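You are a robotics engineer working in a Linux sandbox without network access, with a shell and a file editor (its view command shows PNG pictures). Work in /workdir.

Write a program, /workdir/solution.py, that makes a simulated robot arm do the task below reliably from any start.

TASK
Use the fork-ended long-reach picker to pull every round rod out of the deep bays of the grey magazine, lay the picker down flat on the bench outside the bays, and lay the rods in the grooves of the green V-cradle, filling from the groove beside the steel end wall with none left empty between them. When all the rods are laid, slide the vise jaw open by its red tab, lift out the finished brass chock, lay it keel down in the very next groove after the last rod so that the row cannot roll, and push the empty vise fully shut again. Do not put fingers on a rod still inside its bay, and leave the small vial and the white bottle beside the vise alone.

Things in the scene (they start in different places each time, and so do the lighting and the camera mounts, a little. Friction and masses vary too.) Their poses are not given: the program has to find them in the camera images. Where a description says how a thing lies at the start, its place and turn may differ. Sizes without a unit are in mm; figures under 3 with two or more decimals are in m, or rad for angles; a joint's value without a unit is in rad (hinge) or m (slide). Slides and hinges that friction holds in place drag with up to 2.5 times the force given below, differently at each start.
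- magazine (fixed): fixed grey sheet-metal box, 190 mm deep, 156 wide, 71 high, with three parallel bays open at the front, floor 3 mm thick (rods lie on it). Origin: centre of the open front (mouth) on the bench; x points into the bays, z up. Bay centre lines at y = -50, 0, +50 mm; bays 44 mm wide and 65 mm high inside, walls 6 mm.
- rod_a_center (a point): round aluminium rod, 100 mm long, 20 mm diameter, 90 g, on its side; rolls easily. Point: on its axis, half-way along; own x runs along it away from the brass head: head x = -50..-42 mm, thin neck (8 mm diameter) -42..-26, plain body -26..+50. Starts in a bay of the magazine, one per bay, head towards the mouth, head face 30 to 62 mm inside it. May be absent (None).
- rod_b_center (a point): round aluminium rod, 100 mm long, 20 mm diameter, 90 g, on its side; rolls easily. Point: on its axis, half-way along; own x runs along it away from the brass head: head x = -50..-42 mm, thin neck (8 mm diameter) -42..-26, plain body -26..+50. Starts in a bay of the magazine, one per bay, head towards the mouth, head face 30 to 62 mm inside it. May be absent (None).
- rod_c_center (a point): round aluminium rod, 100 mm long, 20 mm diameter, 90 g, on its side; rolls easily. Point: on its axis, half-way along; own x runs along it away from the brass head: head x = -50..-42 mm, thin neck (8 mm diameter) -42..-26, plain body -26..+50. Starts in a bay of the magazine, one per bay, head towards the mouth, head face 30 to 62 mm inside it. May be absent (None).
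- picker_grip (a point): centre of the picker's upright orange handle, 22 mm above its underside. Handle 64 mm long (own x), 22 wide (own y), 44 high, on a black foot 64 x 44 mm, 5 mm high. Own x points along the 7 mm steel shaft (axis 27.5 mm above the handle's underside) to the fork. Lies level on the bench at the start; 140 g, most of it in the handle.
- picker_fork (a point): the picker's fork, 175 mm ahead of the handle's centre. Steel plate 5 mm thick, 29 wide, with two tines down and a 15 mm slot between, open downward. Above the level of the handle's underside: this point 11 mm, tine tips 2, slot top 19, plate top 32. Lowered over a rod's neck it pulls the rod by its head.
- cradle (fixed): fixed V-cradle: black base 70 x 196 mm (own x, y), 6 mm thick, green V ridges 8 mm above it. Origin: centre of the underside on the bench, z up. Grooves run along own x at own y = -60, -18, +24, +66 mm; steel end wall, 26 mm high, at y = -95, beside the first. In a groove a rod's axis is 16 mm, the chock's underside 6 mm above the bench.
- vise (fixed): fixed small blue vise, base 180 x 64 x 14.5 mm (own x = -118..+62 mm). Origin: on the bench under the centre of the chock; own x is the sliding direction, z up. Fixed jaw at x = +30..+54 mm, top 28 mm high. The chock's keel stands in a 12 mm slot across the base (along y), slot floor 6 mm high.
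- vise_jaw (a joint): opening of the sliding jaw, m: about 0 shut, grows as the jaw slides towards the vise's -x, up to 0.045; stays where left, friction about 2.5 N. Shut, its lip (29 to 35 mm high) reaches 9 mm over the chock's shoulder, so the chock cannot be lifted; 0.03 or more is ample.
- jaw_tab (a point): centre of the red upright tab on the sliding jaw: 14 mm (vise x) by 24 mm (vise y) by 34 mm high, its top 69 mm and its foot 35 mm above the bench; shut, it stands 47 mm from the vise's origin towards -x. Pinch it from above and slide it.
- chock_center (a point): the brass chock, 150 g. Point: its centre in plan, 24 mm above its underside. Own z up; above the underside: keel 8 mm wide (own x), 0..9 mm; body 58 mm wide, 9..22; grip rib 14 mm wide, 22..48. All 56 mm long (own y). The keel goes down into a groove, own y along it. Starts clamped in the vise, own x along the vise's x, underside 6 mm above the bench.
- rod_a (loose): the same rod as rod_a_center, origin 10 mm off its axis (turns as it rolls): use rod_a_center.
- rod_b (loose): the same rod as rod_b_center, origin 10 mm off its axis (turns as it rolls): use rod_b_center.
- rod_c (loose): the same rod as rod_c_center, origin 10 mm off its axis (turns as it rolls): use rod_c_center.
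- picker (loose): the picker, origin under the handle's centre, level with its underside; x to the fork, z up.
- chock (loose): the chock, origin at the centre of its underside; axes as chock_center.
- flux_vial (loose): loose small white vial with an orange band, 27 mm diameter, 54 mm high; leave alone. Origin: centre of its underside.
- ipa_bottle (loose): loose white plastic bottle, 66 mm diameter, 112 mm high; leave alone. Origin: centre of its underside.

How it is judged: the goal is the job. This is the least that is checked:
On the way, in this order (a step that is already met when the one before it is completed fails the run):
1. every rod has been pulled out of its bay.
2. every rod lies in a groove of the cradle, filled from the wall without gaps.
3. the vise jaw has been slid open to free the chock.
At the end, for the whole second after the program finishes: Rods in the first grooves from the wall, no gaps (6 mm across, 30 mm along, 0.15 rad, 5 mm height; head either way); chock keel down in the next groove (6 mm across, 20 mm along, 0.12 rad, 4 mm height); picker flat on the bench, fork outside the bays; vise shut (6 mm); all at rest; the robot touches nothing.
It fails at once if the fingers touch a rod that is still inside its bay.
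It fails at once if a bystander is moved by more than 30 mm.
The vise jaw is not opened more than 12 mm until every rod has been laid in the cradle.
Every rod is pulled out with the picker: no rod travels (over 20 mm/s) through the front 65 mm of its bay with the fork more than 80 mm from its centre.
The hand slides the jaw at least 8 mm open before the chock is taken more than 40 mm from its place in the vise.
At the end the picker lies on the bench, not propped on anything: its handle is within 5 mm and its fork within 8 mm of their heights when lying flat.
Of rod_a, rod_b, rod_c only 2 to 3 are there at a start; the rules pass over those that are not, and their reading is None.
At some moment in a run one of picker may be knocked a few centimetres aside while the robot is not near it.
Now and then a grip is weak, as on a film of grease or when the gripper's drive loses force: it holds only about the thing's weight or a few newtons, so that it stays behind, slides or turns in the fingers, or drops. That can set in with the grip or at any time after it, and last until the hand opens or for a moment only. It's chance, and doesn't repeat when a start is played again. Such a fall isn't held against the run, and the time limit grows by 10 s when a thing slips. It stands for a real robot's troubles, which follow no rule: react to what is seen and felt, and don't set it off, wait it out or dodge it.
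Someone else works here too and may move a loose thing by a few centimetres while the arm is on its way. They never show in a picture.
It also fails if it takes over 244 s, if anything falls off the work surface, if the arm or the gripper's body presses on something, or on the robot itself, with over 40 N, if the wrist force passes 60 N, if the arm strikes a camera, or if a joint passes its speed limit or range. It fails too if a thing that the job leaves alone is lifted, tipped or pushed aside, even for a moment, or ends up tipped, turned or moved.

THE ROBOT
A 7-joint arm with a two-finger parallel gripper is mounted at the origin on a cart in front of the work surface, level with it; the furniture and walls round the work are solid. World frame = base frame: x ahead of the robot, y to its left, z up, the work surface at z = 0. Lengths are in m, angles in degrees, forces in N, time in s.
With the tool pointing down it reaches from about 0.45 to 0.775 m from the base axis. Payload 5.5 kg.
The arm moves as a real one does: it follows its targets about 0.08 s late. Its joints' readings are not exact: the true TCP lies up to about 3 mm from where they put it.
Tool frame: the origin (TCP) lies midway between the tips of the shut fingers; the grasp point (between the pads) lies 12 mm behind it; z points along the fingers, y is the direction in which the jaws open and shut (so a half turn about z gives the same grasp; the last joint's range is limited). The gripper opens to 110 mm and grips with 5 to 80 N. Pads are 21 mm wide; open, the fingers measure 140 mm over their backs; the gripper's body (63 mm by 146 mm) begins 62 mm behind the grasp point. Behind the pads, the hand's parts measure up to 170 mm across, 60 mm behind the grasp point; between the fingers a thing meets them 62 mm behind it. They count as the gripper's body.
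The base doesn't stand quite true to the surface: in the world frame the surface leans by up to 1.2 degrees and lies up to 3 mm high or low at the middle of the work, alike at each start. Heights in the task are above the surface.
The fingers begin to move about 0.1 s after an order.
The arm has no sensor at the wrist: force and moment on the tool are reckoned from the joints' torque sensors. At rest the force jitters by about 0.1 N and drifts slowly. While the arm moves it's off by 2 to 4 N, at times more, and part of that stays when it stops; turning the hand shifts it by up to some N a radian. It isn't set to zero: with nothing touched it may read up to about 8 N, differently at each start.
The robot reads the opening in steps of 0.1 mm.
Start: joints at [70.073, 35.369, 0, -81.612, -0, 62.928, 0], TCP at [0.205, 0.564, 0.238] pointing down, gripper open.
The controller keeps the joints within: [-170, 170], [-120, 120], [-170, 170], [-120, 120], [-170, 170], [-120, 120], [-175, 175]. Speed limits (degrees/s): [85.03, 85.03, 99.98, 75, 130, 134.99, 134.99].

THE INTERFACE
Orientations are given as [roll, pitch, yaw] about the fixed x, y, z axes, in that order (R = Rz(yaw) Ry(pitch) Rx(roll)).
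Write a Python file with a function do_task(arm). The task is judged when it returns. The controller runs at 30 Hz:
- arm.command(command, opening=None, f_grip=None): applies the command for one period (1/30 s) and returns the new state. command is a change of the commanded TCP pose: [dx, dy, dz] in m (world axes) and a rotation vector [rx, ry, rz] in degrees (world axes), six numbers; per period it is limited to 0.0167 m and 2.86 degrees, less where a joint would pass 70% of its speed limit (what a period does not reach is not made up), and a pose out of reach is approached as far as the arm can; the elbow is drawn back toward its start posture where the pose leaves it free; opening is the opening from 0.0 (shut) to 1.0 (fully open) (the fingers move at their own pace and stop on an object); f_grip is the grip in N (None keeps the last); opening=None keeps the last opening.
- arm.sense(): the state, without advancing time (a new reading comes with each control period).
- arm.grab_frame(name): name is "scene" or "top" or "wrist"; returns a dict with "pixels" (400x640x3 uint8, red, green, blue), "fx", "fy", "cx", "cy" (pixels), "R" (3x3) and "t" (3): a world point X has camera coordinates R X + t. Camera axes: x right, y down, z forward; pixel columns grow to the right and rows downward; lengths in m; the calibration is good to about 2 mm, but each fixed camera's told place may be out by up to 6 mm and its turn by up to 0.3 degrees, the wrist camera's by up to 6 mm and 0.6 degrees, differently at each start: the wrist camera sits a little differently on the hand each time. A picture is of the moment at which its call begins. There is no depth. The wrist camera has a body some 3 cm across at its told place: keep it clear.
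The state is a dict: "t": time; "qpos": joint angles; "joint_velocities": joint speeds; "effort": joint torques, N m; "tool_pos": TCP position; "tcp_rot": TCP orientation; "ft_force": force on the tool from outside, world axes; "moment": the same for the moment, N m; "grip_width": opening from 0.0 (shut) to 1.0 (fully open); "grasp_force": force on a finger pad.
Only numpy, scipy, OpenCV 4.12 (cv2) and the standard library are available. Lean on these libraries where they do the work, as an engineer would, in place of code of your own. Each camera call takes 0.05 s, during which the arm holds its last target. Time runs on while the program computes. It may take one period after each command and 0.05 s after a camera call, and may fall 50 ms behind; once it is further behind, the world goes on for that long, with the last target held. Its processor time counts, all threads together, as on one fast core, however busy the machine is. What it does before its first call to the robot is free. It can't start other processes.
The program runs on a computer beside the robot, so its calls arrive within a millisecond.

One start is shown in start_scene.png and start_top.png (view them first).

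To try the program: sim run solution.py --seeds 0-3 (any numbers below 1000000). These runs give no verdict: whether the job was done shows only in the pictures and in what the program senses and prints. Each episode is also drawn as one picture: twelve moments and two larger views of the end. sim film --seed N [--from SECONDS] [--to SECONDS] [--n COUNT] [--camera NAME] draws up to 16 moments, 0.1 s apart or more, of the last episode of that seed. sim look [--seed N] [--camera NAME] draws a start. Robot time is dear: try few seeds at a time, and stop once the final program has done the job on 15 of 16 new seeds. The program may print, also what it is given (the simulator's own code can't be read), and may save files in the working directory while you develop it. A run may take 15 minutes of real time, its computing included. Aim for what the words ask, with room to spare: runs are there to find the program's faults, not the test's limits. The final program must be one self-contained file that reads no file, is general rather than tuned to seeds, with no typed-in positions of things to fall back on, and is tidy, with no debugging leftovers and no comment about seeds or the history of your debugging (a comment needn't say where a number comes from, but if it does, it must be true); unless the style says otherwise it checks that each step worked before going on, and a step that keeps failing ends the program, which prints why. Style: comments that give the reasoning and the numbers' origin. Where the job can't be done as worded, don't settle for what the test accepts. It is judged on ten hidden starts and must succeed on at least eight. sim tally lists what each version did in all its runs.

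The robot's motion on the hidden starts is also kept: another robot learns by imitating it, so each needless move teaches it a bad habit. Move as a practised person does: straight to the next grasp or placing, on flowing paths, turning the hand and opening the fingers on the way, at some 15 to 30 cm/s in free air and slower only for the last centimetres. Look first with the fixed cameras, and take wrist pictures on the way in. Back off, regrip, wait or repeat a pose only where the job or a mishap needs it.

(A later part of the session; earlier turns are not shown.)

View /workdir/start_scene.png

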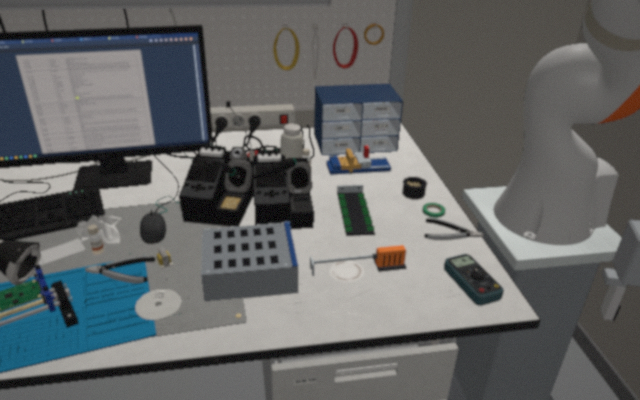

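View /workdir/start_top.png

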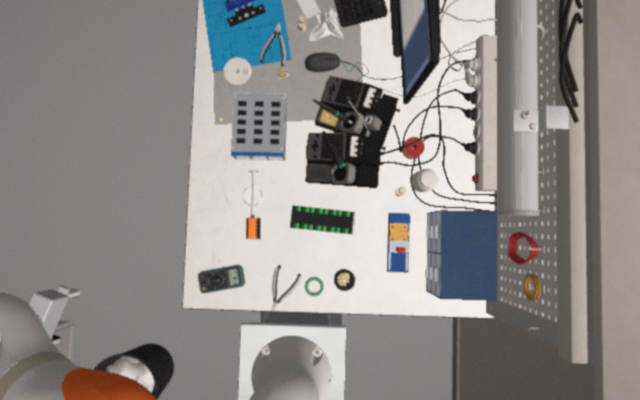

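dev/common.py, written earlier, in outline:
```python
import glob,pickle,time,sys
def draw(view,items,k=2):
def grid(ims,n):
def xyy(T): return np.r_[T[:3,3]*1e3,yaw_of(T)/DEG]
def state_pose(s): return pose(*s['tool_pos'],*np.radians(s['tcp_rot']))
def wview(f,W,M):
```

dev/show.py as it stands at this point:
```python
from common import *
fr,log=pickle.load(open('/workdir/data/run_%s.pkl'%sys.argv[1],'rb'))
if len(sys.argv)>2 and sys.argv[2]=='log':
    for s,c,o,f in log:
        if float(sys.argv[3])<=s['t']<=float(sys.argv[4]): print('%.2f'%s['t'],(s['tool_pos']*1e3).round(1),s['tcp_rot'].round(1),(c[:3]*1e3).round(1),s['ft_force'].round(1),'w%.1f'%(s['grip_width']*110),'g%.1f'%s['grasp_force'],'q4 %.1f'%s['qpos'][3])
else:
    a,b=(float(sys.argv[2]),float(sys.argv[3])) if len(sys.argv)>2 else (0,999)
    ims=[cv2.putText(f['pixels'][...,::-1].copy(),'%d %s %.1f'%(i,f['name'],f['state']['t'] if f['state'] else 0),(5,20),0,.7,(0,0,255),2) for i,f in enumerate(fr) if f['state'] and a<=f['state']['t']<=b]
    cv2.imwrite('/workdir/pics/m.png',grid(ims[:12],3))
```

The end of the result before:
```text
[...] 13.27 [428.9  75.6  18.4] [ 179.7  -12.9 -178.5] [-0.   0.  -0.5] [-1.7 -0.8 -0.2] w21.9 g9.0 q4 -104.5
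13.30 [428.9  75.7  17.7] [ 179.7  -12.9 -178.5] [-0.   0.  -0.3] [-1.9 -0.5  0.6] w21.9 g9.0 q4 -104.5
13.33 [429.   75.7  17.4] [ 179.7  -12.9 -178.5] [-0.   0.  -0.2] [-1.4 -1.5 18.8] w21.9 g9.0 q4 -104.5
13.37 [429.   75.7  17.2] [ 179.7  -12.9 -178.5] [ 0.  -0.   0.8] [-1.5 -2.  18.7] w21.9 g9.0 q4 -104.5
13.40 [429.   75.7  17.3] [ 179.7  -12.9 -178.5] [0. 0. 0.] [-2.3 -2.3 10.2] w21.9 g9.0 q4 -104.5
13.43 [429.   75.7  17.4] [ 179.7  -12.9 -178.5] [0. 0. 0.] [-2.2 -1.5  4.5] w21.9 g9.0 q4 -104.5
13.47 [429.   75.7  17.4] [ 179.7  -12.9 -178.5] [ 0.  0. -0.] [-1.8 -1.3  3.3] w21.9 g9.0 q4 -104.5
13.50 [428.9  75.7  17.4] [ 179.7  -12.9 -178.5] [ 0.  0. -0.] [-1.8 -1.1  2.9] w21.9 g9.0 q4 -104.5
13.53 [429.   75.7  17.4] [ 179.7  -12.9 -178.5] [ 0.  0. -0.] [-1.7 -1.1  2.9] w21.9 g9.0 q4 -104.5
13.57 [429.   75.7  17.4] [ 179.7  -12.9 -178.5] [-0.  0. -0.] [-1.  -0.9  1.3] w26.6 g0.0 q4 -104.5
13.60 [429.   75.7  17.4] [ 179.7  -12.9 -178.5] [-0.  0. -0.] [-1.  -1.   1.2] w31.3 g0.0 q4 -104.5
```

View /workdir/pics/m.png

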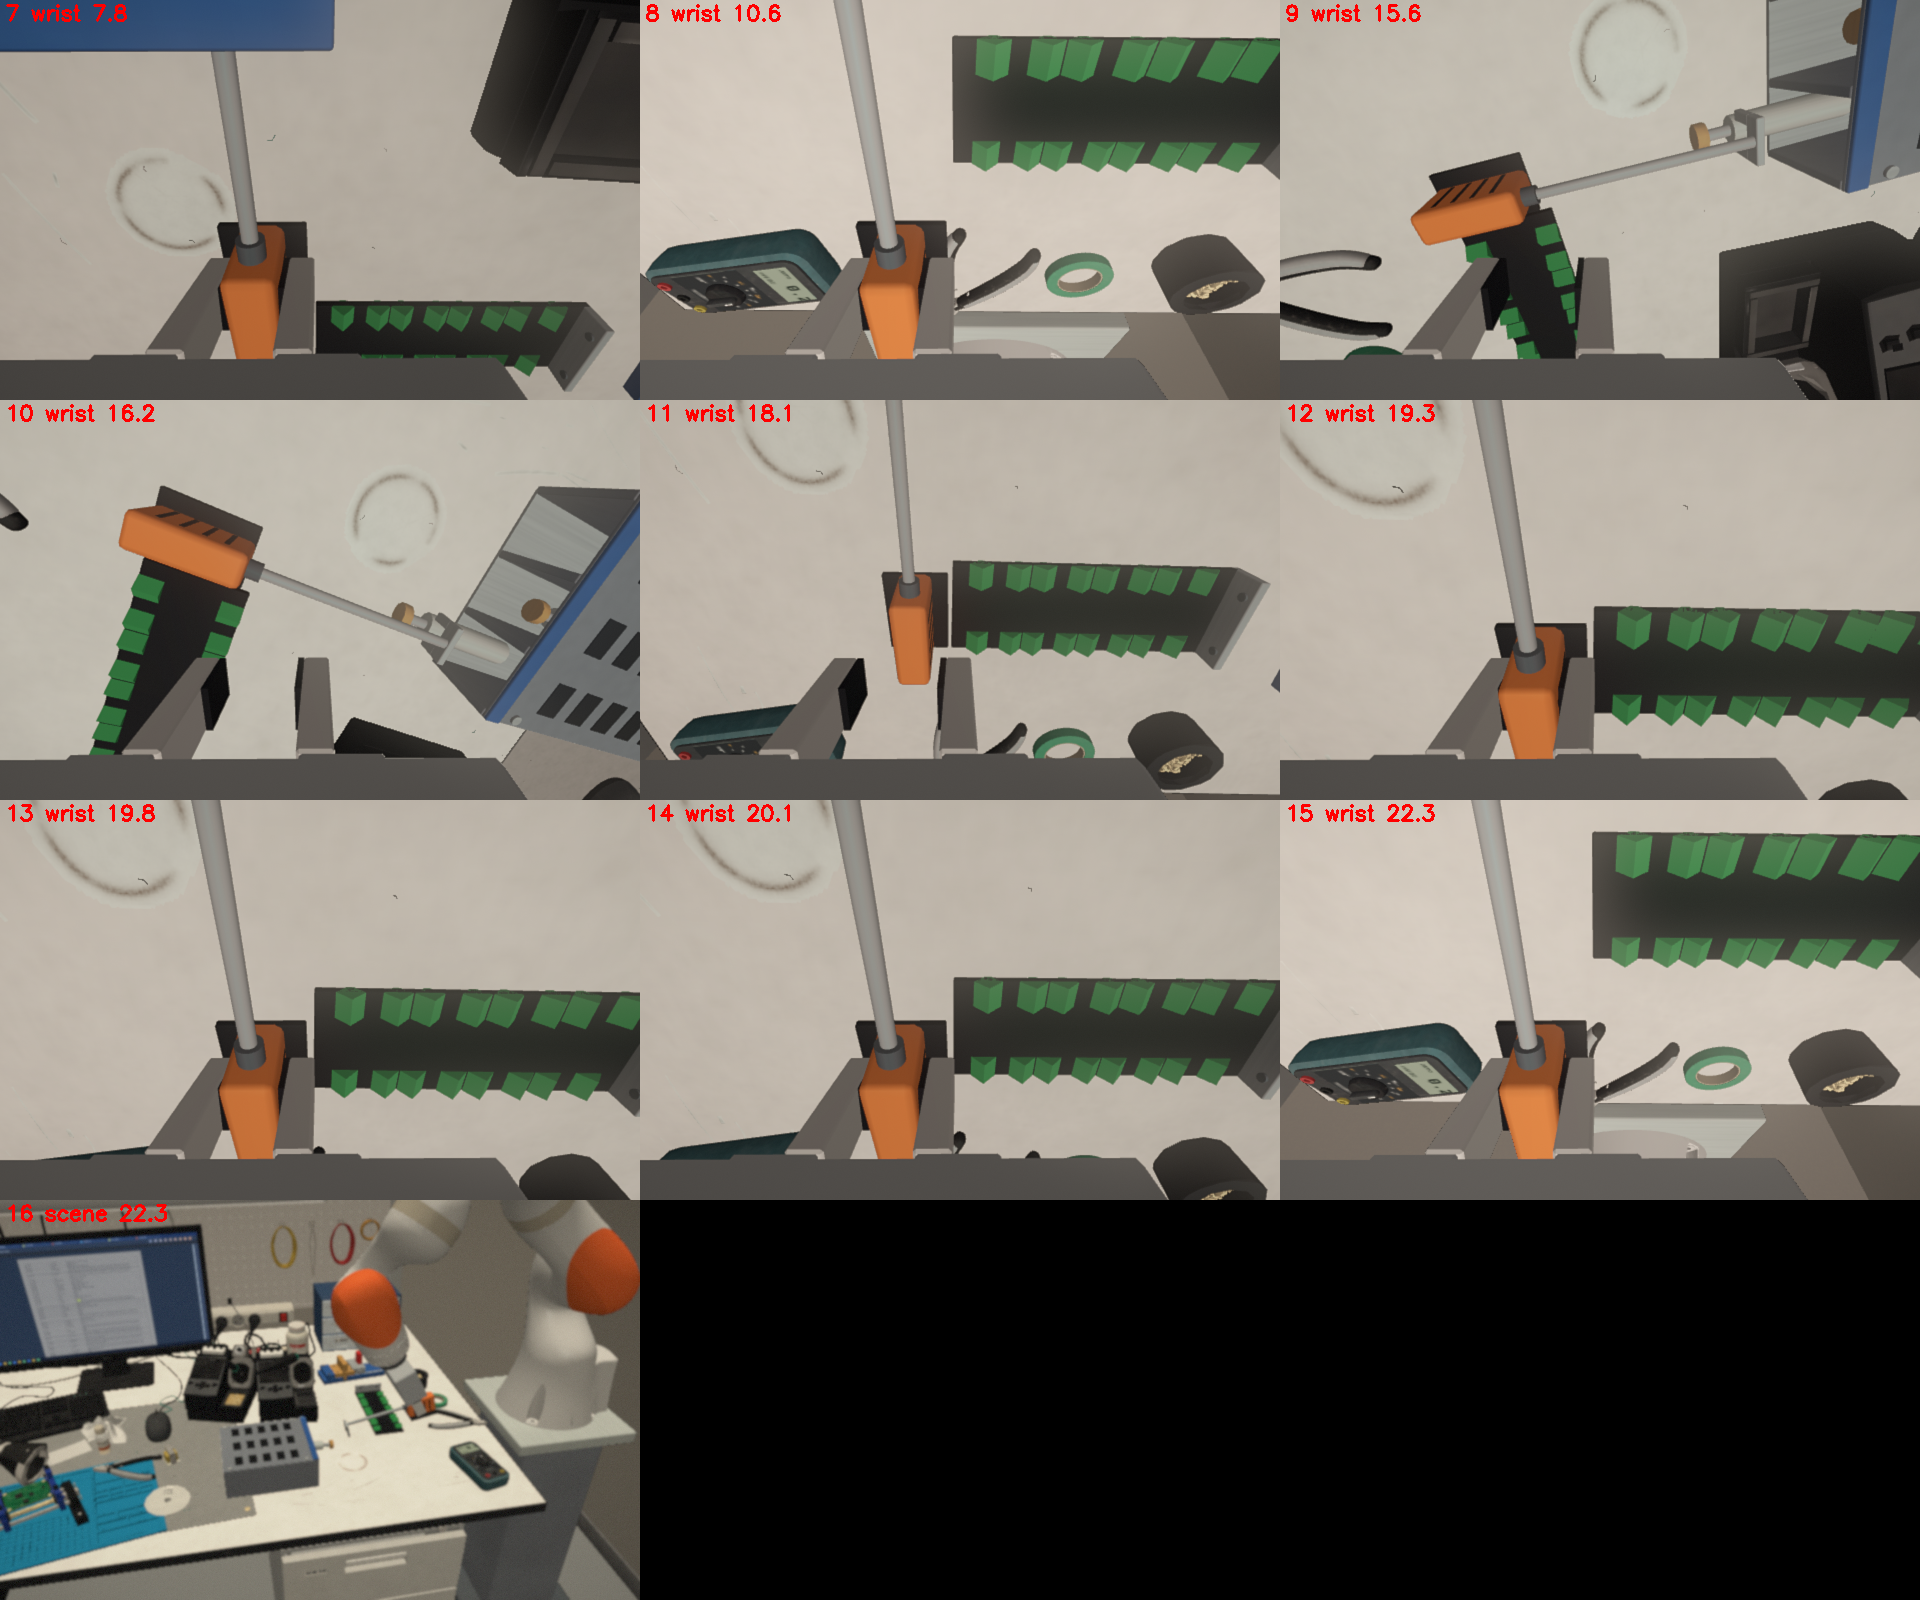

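```bash
cd /workdir; cp data/run_946388.pkl data/keep2.pkl; cp data/run_947402.pkl data/keep3.pkl; cp data/run_957766.pkl data/keep4.pkl;cp data/run_952352.pkl data/keep5.pkl; cat > dev/t_bay.py <<'E'
from common import *
fr,log=pickle.load(open('/workdir/data/%s.pkl'%sys.argv[1],'rb'))
ims=[]
for up in (3,4,5):
    W,M=replay(fr,up);x=W.x;print(xyy(W.fixture('magazine')),x[:3]*1e3,x[3:6]/DEG,x[6]*1e3,x[7:9]/DEG,x[9:16]/DEG,np.sqrt(np.diag(W.cov))[16:20]*1e3)
for i in (2,3,7,9,10):
    v=wview(fr[i],W,M);Mg=W.fixture('magazine');T,s=refine(v,MAGAZINE,Mg,(5,5,.5,0,0,.5 if i!=7 else 0),14);print(i,twist(inv(Mg)@T)*1e3,s)
    r=find_rods_in_bays(v,T);print({b:xyy(t) for b,t in r.items()})
    P=find_picker(v) if i!=7 else None
    if P is not None: print('fork',xyy(inv(T)@P@FORK),twist(inv(T)@P)[3:]/DEG)
    if i in(3,9,10,2): ims.append(draw(v,[(MAGAZINE,v.cam@T)]+[(ROD_HEAD,v.cam@T@t) for t in r.values()]+([(PICKER,v.cam@P)] if P is not None else []),3)[(0 if i==9 else 300):,1020:][:900])
cv2.imwrite('/workdir/pics/m.png',grid(ims,2))
E
python3 dev/t_bay.py keep2
```

View /workdir/pics/m.png

```text
[629.2  126.52   0.01   1.42] [-3.17  3.08  0.02] [-0.14 -0.09 -0.19] 0.3396889860857566 [0.14 0.69] [ 0.03 -0.01  0.03  0.02 -0.   -0.03 -0.01] [2.58 2.79 0.3  6.11]
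[628.22 128.62  -0.     1.36] [-3.24  2.7   0.13] [-0.29 -0.07 -0.22] 0.01750091107873407 [0.47 0.77] [ 0.02 -0.04  0.13  0.08  0.14 -0.04  0.07] [1.85 2.28 0.3  5.14]
[628.56 128.83   0.03   1.37] [-3.24  2.77  0.11] [-0.26 -0.08 -0.22] -0.0655789040752825 [0.45 0.71] [ 0.04 -0.05  0.14  0.1   0.15 -0.03  0.06] [1.6  2.22 0.29 5.03]
2 [ 0.39 -0.27 -0.07  0.    0.   -0.46] 1.0
{1: array([101.98, -13.76,  13.  ,   0.  ])}
fork [-40.69 -19.63  -0.58  -3.86] [-0.    0.   -3.86]
3 [-0.3   0.06  0.02 -0.   -0.    1.13] 0.9691011235955056
{0: array([103.36, -46.08,  13.  ,   0.  ]), 1: array([112.53,  -2.51,  13.  ,   0.  ])}
fork [-40.53 -19.34  -0.58  -3.93] [ 0.   -0.   -3.93]
7 [-0.67  0.24  0.   -0.   -0.   -0.04] 1.0
{}
9 [-0.87  0.73  0.48 -0.   -0.01  4.06] 0.7866666666666666
{0: array([ -2.74, -49.47,  10.  ,   0.  ]), 1: array([98.36, -4.82, 13.  ,  0.  ])}
fork [-30.5  -52.93   0.18  -1.98] [ 0.   -0.   -1.98]
10 [-0.39 -0.01  0.18 -0.   -0.01  2.03] 0.9805194805194806
{0: array([  0.55, -45.57,  13.  ,   0.  ]), 1: array([113.3 ,  -2.07,  13.  ,   0.  ])}
fork [-31.68 -50.36   0.54  -1.34] [ 0.   -0.   -1.34]
```

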